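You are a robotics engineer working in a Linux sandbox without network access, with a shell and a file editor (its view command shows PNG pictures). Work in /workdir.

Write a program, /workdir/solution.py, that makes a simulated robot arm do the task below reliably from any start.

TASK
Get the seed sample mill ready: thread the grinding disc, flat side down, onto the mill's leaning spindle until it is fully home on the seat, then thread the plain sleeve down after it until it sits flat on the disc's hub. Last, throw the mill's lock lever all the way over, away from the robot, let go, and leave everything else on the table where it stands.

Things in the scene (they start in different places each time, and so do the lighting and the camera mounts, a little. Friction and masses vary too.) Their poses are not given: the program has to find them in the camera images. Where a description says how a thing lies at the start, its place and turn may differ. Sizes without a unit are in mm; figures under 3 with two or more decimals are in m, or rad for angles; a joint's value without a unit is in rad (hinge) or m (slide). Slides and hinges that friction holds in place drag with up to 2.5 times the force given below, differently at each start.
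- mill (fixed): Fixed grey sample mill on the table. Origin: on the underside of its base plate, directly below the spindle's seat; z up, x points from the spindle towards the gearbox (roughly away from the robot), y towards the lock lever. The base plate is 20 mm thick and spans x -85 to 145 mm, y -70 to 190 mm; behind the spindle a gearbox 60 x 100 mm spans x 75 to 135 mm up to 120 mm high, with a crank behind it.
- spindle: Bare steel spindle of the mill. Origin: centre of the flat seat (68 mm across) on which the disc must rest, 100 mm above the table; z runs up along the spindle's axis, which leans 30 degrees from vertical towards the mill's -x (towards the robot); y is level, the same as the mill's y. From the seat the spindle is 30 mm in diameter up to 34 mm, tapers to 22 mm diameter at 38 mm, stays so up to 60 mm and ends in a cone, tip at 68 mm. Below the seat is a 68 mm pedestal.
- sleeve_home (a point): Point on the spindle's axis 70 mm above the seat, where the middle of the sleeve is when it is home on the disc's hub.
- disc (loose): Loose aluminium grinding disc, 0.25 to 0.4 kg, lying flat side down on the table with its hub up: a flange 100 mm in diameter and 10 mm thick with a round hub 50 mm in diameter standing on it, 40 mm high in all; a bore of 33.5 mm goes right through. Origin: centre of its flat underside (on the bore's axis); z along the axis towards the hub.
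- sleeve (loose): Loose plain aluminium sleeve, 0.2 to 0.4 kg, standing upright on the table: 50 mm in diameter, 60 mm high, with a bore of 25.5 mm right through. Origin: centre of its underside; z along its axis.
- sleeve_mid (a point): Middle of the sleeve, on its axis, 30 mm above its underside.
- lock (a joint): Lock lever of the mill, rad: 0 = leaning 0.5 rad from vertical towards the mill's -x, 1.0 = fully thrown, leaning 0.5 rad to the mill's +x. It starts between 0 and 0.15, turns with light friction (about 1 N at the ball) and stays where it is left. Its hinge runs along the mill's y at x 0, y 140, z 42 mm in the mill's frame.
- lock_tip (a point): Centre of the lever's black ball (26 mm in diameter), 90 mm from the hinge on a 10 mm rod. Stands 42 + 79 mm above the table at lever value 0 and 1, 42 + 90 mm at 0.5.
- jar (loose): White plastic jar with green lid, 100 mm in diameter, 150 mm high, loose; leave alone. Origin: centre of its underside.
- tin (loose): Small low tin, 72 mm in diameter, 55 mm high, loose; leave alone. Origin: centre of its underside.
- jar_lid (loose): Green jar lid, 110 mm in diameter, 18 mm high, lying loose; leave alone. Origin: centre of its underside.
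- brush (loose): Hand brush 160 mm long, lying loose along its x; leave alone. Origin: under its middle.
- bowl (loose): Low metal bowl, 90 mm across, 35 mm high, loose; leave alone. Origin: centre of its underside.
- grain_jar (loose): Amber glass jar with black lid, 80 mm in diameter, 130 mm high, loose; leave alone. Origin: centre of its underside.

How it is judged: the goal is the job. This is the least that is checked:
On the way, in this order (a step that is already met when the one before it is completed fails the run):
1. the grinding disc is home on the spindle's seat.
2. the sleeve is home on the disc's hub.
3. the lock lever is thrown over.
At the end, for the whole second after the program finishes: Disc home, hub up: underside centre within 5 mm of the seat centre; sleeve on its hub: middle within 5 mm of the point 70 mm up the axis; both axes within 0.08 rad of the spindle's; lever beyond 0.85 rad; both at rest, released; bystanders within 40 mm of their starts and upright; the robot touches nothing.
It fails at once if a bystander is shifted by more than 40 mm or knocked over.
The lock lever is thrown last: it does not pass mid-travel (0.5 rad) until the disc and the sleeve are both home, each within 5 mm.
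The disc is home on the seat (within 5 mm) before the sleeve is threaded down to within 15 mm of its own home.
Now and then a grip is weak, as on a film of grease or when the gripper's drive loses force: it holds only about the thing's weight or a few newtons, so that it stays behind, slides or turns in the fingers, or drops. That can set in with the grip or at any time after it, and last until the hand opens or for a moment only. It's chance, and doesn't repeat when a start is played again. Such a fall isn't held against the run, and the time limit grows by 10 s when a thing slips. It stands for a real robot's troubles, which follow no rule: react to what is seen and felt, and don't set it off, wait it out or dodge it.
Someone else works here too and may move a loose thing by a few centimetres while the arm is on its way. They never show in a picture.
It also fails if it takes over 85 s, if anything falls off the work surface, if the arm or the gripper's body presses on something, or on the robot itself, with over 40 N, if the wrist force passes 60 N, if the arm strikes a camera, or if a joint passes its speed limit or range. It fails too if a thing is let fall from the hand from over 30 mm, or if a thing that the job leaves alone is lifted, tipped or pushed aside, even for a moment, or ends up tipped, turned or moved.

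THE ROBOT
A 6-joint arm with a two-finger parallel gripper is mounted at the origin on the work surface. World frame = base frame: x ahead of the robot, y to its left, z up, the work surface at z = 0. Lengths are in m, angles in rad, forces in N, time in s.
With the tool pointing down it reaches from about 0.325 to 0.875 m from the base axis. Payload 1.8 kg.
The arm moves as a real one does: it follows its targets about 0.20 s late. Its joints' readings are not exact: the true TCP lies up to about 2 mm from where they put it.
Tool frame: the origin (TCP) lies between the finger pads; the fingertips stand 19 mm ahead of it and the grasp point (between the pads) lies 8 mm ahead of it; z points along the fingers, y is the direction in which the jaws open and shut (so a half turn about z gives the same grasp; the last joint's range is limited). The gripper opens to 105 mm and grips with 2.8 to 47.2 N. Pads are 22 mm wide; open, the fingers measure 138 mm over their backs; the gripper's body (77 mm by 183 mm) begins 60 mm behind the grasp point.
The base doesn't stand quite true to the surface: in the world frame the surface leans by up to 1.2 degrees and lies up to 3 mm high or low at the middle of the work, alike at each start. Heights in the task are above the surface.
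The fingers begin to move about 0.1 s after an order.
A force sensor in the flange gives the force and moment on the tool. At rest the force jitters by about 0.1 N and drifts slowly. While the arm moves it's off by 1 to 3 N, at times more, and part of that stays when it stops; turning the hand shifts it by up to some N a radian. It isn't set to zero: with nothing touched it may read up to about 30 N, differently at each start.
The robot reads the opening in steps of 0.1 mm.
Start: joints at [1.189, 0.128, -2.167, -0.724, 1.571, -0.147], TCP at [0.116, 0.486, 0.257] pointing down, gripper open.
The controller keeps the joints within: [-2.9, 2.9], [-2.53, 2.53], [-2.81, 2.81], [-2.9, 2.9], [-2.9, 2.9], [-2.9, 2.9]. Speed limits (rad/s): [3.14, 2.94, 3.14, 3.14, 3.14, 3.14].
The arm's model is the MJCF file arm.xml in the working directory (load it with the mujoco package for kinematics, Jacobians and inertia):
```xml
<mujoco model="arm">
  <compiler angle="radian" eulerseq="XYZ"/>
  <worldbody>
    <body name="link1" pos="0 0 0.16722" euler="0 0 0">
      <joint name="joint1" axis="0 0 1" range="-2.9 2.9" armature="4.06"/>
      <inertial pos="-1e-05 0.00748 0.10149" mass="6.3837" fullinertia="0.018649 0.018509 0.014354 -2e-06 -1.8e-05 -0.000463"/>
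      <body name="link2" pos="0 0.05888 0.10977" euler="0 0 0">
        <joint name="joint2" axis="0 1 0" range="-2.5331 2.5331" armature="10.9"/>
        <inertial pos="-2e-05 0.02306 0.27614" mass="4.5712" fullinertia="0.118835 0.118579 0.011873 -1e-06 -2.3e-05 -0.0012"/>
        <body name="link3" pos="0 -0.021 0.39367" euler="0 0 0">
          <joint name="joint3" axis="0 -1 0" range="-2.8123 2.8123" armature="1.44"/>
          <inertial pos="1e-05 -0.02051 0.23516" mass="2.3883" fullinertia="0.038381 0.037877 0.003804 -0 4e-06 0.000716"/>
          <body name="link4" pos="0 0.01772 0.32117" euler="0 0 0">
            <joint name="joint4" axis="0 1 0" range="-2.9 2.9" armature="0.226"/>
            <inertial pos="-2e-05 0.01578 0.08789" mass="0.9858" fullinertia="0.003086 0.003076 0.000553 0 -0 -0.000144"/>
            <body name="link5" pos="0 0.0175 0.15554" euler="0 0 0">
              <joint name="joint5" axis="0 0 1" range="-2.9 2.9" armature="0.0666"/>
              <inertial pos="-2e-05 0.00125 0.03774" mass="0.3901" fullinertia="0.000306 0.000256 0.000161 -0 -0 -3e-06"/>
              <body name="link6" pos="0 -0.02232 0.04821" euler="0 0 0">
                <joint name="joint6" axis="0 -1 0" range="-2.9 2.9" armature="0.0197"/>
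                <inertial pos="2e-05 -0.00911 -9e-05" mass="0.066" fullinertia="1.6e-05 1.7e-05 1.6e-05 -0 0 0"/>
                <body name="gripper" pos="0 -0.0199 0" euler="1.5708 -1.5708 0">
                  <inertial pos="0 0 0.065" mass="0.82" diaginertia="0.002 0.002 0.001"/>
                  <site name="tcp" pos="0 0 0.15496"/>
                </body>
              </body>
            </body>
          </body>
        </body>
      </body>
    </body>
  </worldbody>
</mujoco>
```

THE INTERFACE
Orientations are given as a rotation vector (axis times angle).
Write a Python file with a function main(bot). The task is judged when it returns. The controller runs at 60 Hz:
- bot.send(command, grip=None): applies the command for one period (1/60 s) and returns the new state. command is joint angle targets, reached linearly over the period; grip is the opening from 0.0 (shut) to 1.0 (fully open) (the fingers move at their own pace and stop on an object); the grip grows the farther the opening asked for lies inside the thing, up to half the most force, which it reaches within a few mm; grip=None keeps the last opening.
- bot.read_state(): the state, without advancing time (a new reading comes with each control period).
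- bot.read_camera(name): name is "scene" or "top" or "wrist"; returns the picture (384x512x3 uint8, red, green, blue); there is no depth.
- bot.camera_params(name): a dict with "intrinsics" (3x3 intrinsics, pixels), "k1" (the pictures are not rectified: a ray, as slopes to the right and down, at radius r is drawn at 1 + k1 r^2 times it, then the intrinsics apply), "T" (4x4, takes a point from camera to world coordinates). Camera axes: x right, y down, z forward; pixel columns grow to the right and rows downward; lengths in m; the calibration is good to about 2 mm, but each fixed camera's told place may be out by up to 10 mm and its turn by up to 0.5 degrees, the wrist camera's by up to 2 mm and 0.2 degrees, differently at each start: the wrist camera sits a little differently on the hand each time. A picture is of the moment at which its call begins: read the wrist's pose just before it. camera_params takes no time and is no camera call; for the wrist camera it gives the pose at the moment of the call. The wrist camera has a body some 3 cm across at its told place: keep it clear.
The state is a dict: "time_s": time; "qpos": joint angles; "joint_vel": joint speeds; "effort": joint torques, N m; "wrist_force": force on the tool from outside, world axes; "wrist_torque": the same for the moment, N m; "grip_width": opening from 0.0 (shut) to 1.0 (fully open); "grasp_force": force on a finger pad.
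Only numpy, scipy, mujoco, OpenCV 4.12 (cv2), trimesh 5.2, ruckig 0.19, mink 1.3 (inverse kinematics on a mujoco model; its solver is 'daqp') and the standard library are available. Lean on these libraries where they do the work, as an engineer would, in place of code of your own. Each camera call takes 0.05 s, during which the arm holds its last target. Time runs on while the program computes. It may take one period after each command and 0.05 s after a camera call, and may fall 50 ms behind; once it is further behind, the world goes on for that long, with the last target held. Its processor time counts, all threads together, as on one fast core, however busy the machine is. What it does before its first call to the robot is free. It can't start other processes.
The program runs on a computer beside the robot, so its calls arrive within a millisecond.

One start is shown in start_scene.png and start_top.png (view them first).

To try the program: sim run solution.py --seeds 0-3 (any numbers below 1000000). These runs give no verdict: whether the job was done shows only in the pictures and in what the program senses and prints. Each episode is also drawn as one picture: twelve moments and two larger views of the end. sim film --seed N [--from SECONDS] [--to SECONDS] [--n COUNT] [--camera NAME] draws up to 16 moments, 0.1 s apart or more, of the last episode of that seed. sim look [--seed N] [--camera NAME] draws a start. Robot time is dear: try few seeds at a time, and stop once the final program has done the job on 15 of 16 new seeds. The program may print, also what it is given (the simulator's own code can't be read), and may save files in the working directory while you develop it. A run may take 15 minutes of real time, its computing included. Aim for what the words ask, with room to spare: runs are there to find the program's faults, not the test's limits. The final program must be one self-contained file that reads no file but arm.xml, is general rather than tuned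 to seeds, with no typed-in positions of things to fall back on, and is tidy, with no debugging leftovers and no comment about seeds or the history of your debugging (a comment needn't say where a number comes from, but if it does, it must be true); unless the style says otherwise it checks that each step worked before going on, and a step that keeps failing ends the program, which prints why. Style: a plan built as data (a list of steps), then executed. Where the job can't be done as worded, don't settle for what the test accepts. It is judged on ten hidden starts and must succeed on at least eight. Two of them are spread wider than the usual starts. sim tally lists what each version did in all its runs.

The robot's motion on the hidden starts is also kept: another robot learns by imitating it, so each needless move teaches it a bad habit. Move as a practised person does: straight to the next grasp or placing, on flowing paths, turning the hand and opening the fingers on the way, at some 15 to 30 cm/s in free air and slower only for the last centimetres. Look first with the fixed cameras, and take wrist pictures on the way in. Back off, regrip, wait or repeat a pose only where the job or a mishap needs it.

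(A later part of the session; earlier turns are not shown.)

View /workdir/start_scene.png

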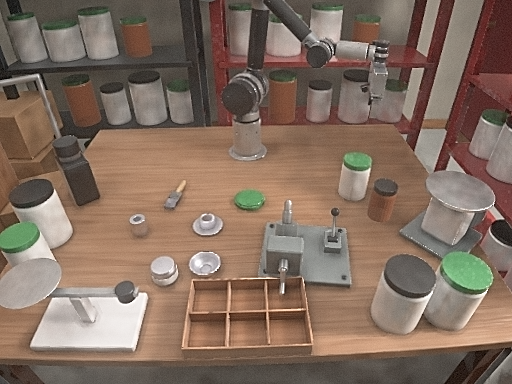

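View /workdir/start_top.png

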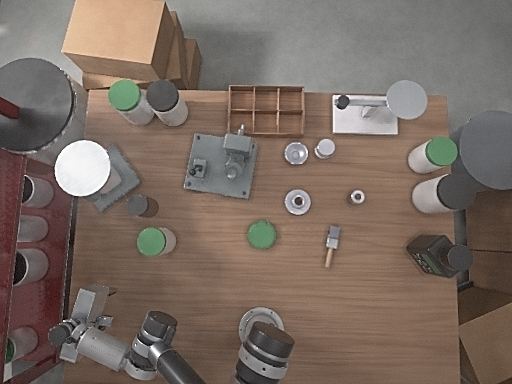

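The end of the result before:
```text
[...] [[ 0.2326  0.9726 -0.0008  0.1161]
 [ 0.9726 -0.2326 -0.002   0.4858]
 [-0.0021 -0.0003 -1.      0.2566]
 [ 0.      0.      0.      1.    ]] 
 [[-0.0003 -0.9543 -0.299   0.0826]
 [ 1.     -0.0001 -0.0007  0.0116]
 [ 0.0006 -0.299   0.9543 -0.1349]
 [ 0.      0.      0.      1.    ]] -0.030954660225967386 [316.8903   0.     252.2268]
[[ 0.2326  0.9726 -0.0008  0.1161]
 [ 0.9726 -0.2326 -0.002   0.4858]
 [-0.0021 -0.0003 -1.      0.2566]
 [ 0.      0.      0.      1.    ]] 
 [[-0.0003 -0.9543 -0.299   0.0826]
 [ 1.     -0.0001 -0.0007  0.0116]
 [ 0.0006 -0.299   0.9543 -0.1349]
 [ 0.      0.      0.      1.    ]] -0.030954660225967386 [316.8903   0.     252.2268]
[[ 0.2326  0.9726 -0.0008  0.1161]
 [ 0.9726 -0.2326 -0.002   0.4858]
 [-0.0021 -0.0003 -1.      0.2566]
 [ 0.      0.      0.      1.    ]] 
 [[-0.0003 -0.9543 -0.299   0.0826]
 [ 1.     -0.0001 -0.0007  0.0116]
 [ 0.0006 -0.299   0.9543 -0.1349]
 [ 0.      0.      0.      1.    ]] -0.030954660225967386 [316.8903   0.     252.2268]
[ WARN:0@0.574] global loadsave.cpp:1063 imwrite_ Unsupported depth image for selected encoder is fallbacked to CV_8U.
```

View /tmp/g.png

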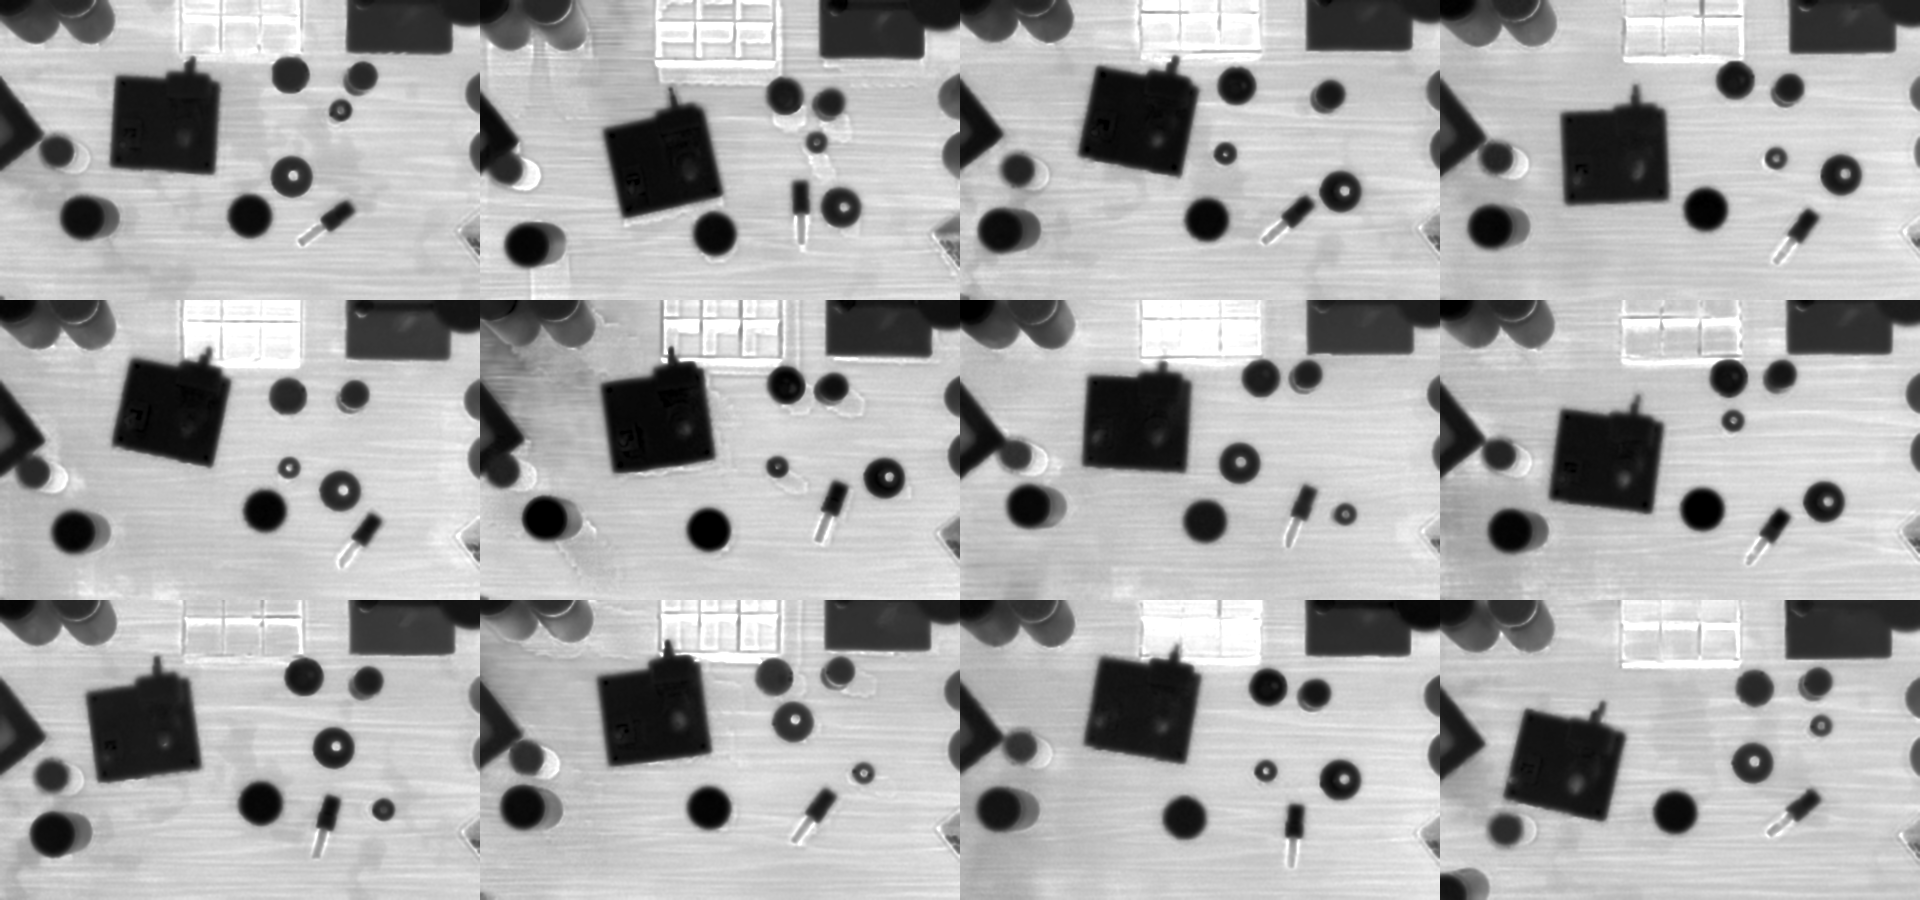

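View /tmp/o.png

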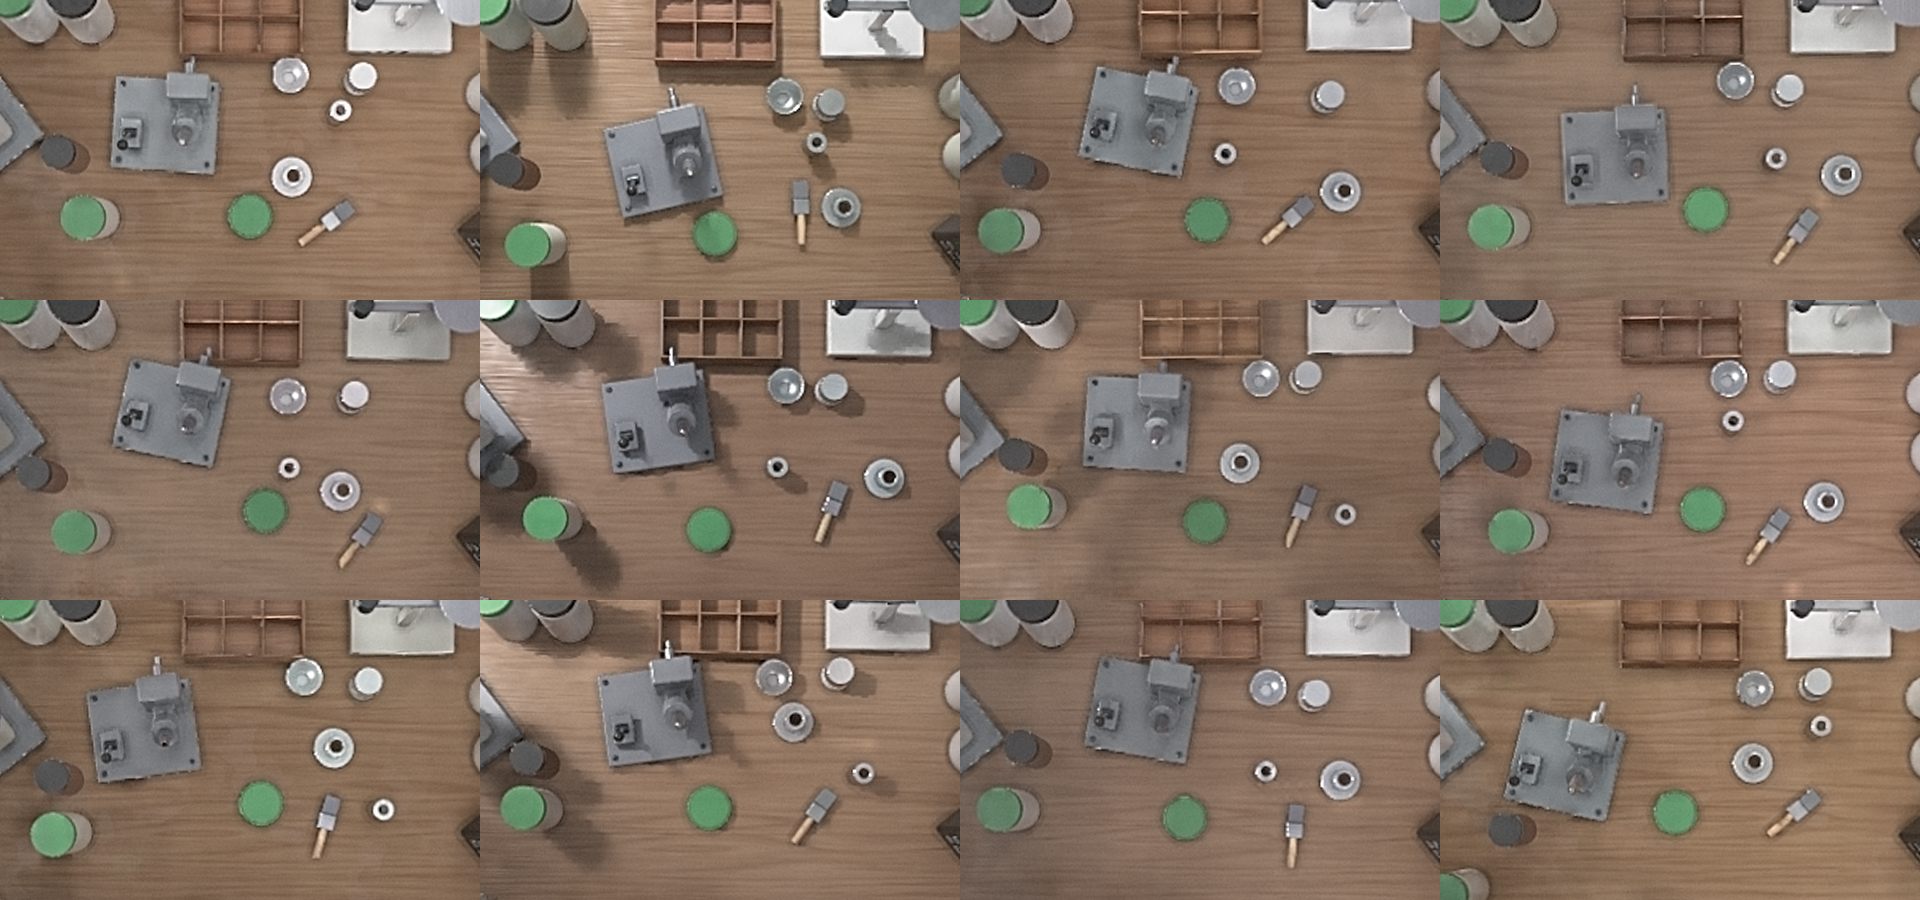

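```bash
cd /workdir; cat > base.py <<'E'
import numpy as np, cv2, mujoco, mink
from scipy.spatial.transform import Rotation as Rot
cv2.setNumThreads(1)
DT=1/60
class View:
    def __init__(s,im,p):
        s.image=im;s.T=np.array(p['T']);s.K=np.array(p['intrinsics']);s.k1=p['k1']
        f=cv2.GaussianBlur(im.astype('f4'),(0,0),.7)
        s.warm=(f[...,0]-f[...,2])/(f.sum(-1)+20)
    def project(s,P):
        c=(P-s.T[:3,3])@s.T[:3,:3];x=c[...,:2]/c[...,2:];x=x*(1+s.k1*(x**2).sum(-1,keepdims=True))
        return x*[s.K[0,0],s.K[1,1]]+s.K[:2,2]
CELL=.0025
XS=np.arange(.15,.92,CELL);YS=np.arange(-.62,.62,CELL)
def plan(v,z):
    uv=v.project(np.stack(np.broadcast_arrays(XS[:,None],YS[None],z),-1)).astype('f4')
    w=cv2.remap(v.warm,uv[...,0],uv[...,1],cv2.INTER_LINEAR)
    return np.clip(1-w/np.median(w),0,1)
def rings(g,spec):
    n=int(spec[-1][1]/CELL)+1;a=np.arange(-n,n+1)*CELL;r=np.hypot(a[:,None],a[None])
    k=sum(w*((r>=lo)&(r<hi))/((r>=lo)&(r<hi)).sum() for lo,hi,w in spec)
    return cv2.filter2D(g,-1,k.astype('f4'))
def peak(s):
    i,j=np.unravel_index(s.argmax(),s.shape);return np.array([XS[i],YS[j]]),s[i,j]
def coarse(v):
    g=plan(v,.02);best=(-9,)
    a=np.arange(-84,85)*CELL
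    for yaw in np.arange(-.7,.71,.05):
        x=a[:,None]*np.cos(yaw)+a[None]*np.sin(yaw);y=-a[:,None]*np.sin(yaw)+a[None]*np.cos(yaw)
        d=np.maximum(abs(x)-.115,abs(y)-.13);i=(d<0)&(d>-.025);o=(d>0)&(d<.02)
        p,s=peak(cv2.filter2D(g,-1,(i/i.sum()-o/o.sum()).astype('f4')))
        if s>best[0]: best=(s,p-Rot.from_euler('z',yaw).apply([.03,.06,0])[:2],yaw)
    disc=peak(np.minimum(rings(plan(v,.01),[(.03,.048,1),(.053,.062,-1)]),rings(plan(v,.04),[(0,.013,-1),(.02,.035,1)])))
    g=plan(v,.06)
    sl=peak(np.minimum(rings(g,[(0,.009,-1),(.015,.023,1)]),rings(g,[(.015,.023,1),(.03,.04,-1)])))
    return best,disc,sl
DOWN=np.diag([1.,-1,-1])
def rot(p): return Rot.from_rotvec([p[3],p[4],0]).as_matrix()@Rot.from_euler('z',p[5]).as_matrix()@DOWN
class Kin:
    def __init__(s):
        s.m=mujoco.MjModel.from_xml_path('arm.xml');s.c=mink.Configuration(s.m)
        s.t=mink.FrameTask('tcp','site',1.,.3)
    def fk(s,q):
        s.c.update(q);return s.c.get_transform_frame_to_world('tcp','site').as_matrix()
    def ik(s,p,q):
        T=np.eye(4);T[:3,:3]=rot(p);T[:3,3]=p[:3];s.t.set_target(mink.SE3.from_matrix(T));s.c.update(q)
        for _ in range(2): s.c.integrate_inplace(mink.solve_ik(s.c,[s.t],1.,'daqp',1e-6),1.)
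        return s.c.q
if __name__=='__main__':
    import pickle,time
    np.set_printoptions(precision=3,suppress=True)
    for i in range(12):
        d=pickle.load(open(f'data/s{i}.pkl','rb'));t=time.time();r=coarse(View(d['top'],d['top_p']));print(i,*[np.hstack(x) for x in r],time.time()-t)
    k=Kin();q=d['state']['qpos'];t=time.time()
    for i in range(100): q=k.ik([.116,.486,.257,0,0,1.336],q)
    print(q,(time.time()-t)/100)
E
python base.py
cat > explore.py <<'E'
import sys,pickle,time;sys.path.insert(0,'/workdir')
from base import *
K=Kin()
def main(bot):
    log=[];pics=[]
    def pic(n,tag):
        p=bot.camera_params(n);s=bot.read_state();im=bot.read_camera(n);pics.append((tag,n,im,p,s));return View(im,p)
    (_,mp,myaw),(dp,_),(sp,_)=coarse(pic('top','start'));pic('scene','start')
    S={'q':bot.read_state()['qpos']};T=K.fk(S['q']);S['p']=np.r_[T[:3,3],0,0,np.arctan2(T[1,0],T[0,0])]
    def go(p,T,g=None,shots=(),tag=''):
        p0=S['p'];p=np.array(p,float);n=int(T*60)
        for i in range(1,n+1):
            u=i/n;S['q']=K.ik(p0+(p-p0)*u**3*(10-15*u+6*u*u),S['q']);st=bot.send(S['q'],g);log.append((S['q'].copy(),g,st))
            if i in [int(n*s) for s in shots]: pic('wrist',tag+'_mv')
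        S['p']=p
    def hold(T,g=None,tag=None):
        go(S['p'],T,g)
        if tag: pic('wrist',tag)
    go([mp[0]-.02,mp[1]+.05,.28,0,-.2,myaw+.2],2.4,None,(.6,.75),'mill');hold(.5,None,'mill')
    a=np.arctan2(dp[1],dp[0])
    go([*dp,.15,0,0,a],2.4,None,(.2,.35,.7),'disc');hold(.5,None,'disc')
    go([*dp,.075,0,0,a],.8);hold(.4,None,'disc')
    go([*dp,.038,0,0,a],.8);hold(.4,None,'disc')
    hold(1,.44);hold(.6,.3);hold(.6,0.,'held')
    go([*dp,.22,0,0,a],1.2);hold(.4,None,'held')
    Rm=Rot.from_euler('z',myaw);ax=Rm.apply([-.5,0,.866]);tv=Rm.apply([0,-np.pi/6,0]);seat=np.r_[mp,.1]
    P=seat+ax*.135
    go([*(P+Rm.apply([0,-.14,0])),*tv[:2],myaw],1.8,None,(.7,),'app');hold(.5,None,'app')
    go([*(P+Rm.apply([0,-.08,0])),*tv[:2],myaw],.7);hold(.4,None,'app')
    go([*P,*tv[:2],myaw],.8);hold(.4,None,'app');pic('top','app');pic('scene','app')
    pickle.dump((log,pics),open('data/ex_%d.pkl'%(mp[0]*1e3),'wb'));print(mp,myaw,dp,sp)
E
sim run explore.py --seeds 0-1; ls data pics
```

```text
0 [ 0.702  0.557  0.129 -0.05 ] [ 0.46  -0.13   0.775] [ 0.618 -0.243  0.25 ] 0.6822044849395752
1 [0.711 0.481 0.079 0.25 ] [ 0.383 -0.305  0.567] [0.165 0.595 0.156] 0.6475927829742432
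2 [ 0.692  0.556  0.102 -0.2  ] [ 0.423 -0.355  0.65 ] [ 0.303 -0.62   0.181] 0.5892949104309082
3 [0.707 0.483 0.101 0.05 ] [ 0.465 -0.405  0.593] [ 0.5   -0.23   0.289] 0.38749074935913086
4 [ 0.723  0.581  0.12  -0.2  ] [ 0.425 -0.253  0.791] [ 0.478 -0.118  0.461] 0.4004075527191162
5 [0.691 0.577 0.091 0.15 ] [ 0.458 -0.415  0.544] [ 0.463 -0.415  0.193] 0.40374112129211426
6 [ 0.709  0.56   0.102 -0.05 ] [ 0.495 -0.1    0.602] [ 0.365 -0.35   0.257] 0.5087988376617432
7 [ 0.709  0.464  0.128 -0.1  ] [ 0.395 -0.363  0.553] [ 0.59  -0.128  0.336] 0.6678545475006104
8 [0.708 0.554 0.179 0.15 ] [ 0.533 -0.235  0.713] [0.715 0.187 0.133] 0.44412994384765625
9 [0.692 0.594 0.101 0.15 ] [ 0.598 -0.183  0.662] [ 0.465 -0.345  0.443] 0.6031363010406494
10 [ 0.7    0.589  0.09  -0.15 ] [ 0.453 -0.353  0.6  ] [ 0.47  -0.158  0.458] 0.6070261001586914
11 [ 0.73   0.444  0.237 -0.25 ] [ 0.495 -0.183  0.722] [ 0.58 -0.34  0.27] 0.5545306205749512
[ 1.19   0.128 -2.169 -0.726  1.571 -0.146] 0.0007034063339233399
seed 0: ran (19.47 s, 0.62 s of it while the program computed)
  peaks (forces smoothed over 0.04 s; joint_speed as a share of its limit): {'wrist_N': 5.27, 'joint_speed': 0.42}
  printed:
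    [0.55703874 0.12907436] -0.04999999999999938 [ 0.46 -0.13] [ 0.6175 -0.2425]
seed 1: ran (19.07 s, 0.23 s of it while the program computed)
  peaks (forces smoothed over 0.04 s; joint_speed as a share of its limit): {'wrist_N': 4.36, 'joint_speed': 0.4}
  printed:
    [0.48077686 0.07944314] 0.2500000000000009 [ 0.3825 -0.305 ] [0.165 0.595]
seed 0 drawn, picture: /workdir/pics/film_14_0.png
seed 1 drawn, picture: /workdir/pics/film_14_1.png
2 run
data:
ex_480.pkl
ex_557.pkl
s0.pkl
s1.pkl
s10.pkl
s11.pkl
s2.pkl
s3.pkl
s4.pkl
s5.pkl
s6.pkl
s7.pkl
s8.pkl
s9.pkl

pics:
film_14_0.png
film_14_1.png
```

```bash
cd /workdir; python - <<'E'
import pickle,cv2,numpy as np
for f in ['557','480']:
    log,pics=pickle.load(open(f'data/ex_{f}.pkl','rb'))
    ims=[p[2][...,::-1].copy() for p in pics[2:]]
    for im,p in zip(ims,pics[2:]): cv2.putText(im,p[0],(5,15),0,.5,(0,255,255))
    while len(ims)%4: ims.append(ims[0]*0)
    cv2.imwrite(f'/tmp/e{f}.png',np.vstack([np.hstack(ims[i:i+4]) for i in range(0,len(ims),4)]))
try:
    import matplotlib; print('mpl')
except Exception as e: print(e)
E
```

View /tmp/e557.png

View /tmp/e480.png

View /workdir/pics/film_14_0.png

```text
No module named 'matplotlib'
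```

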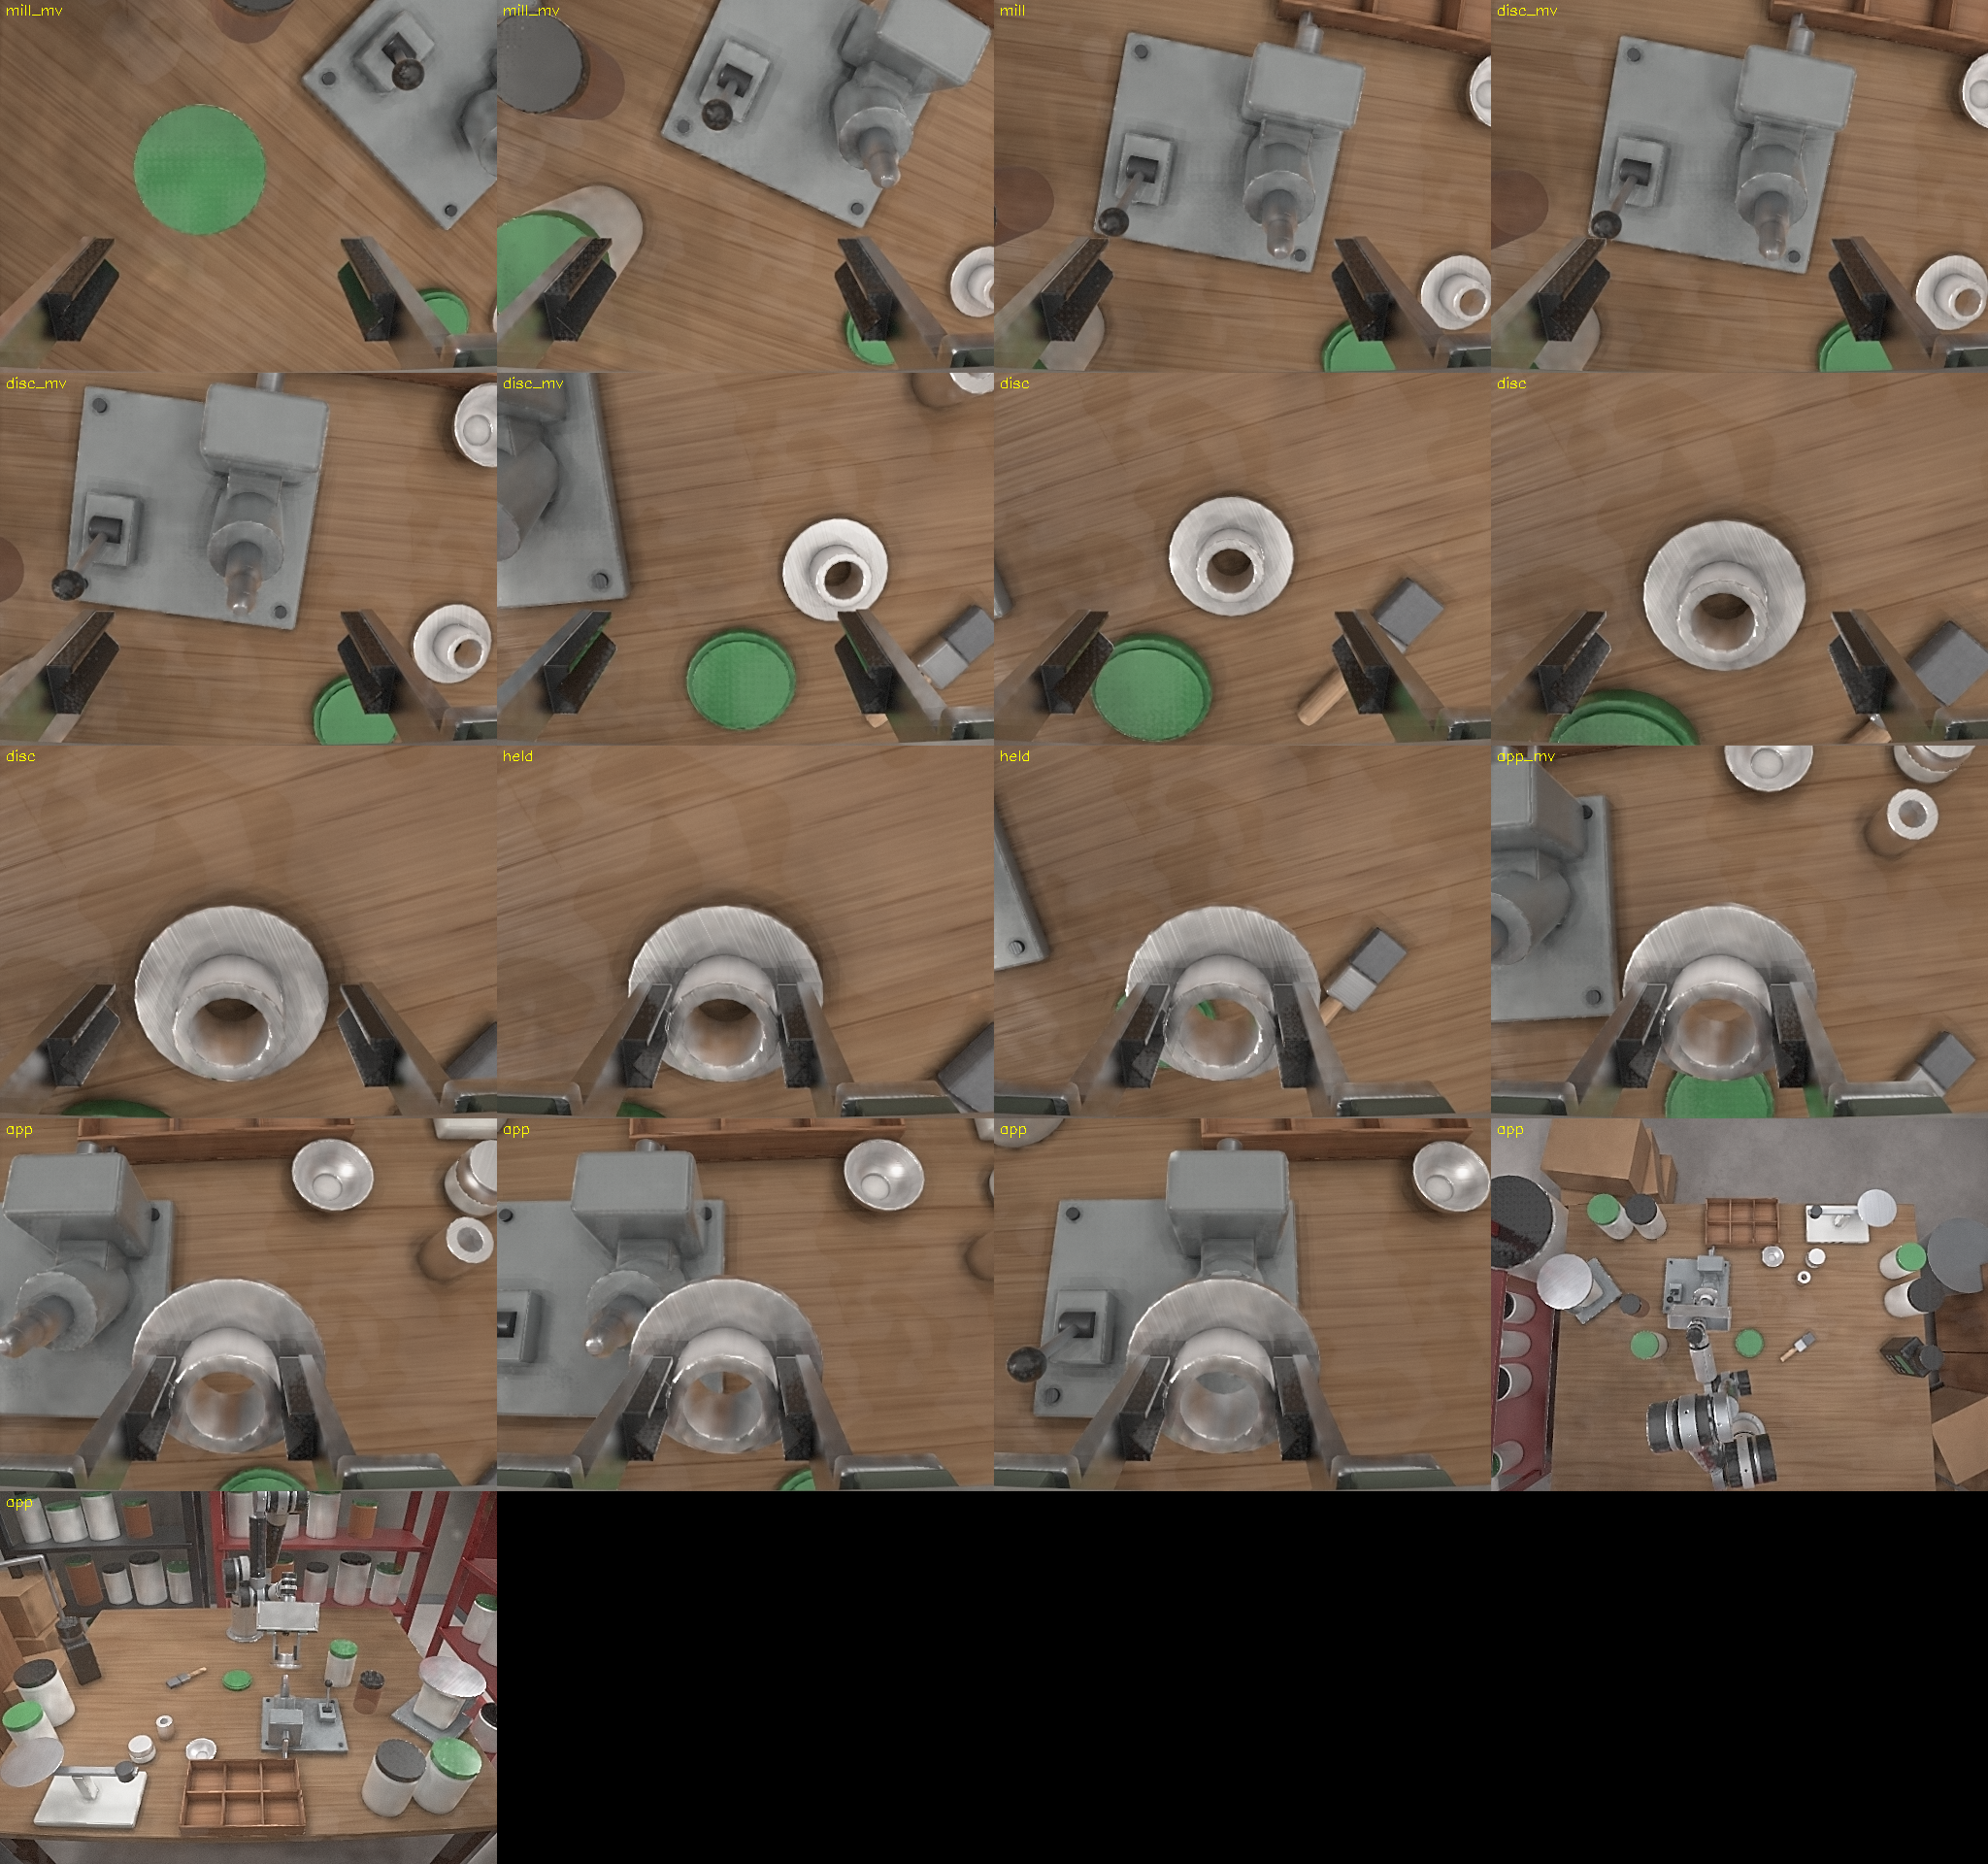

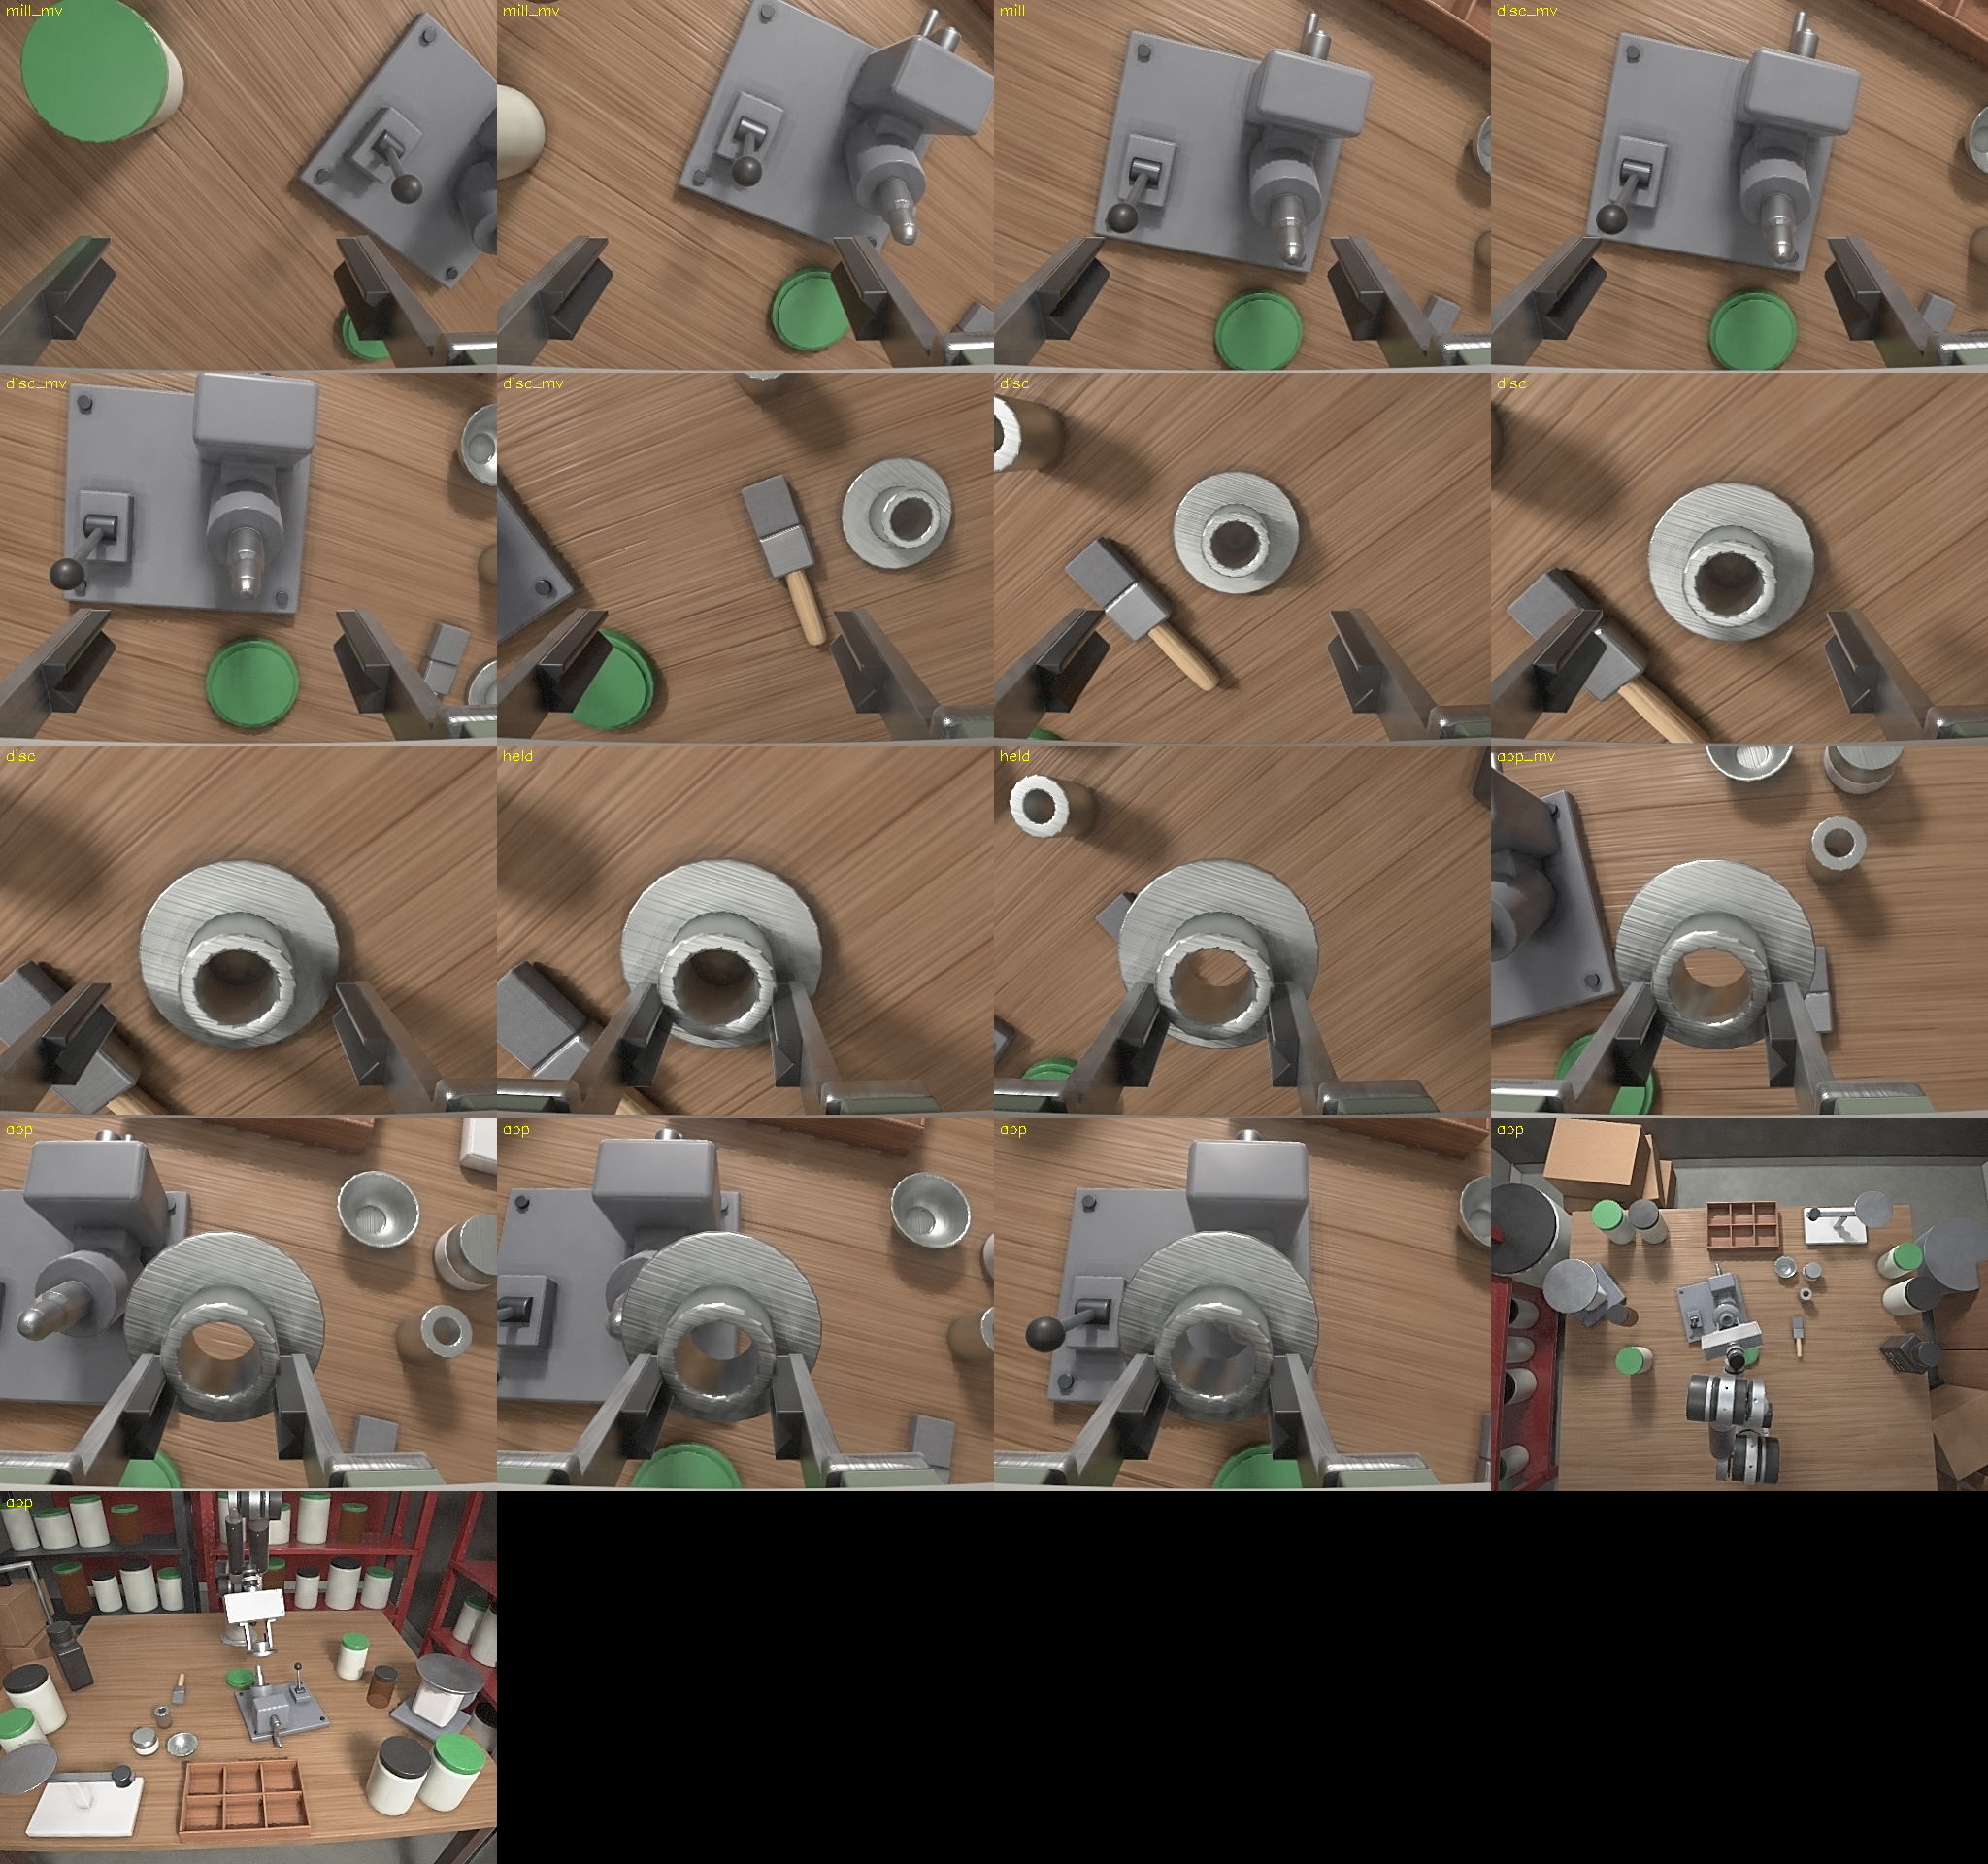

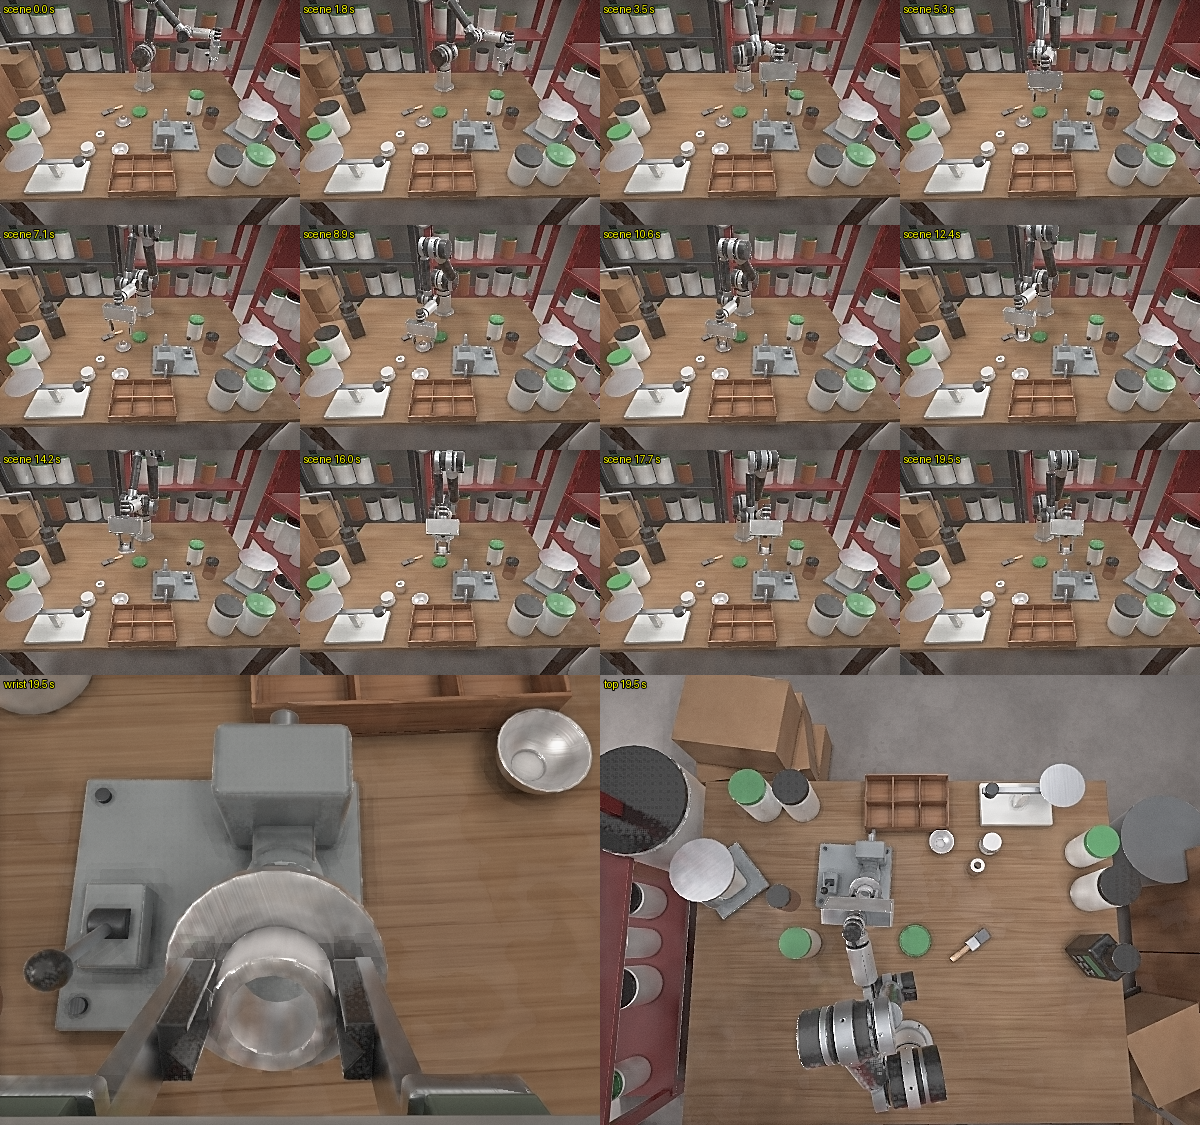

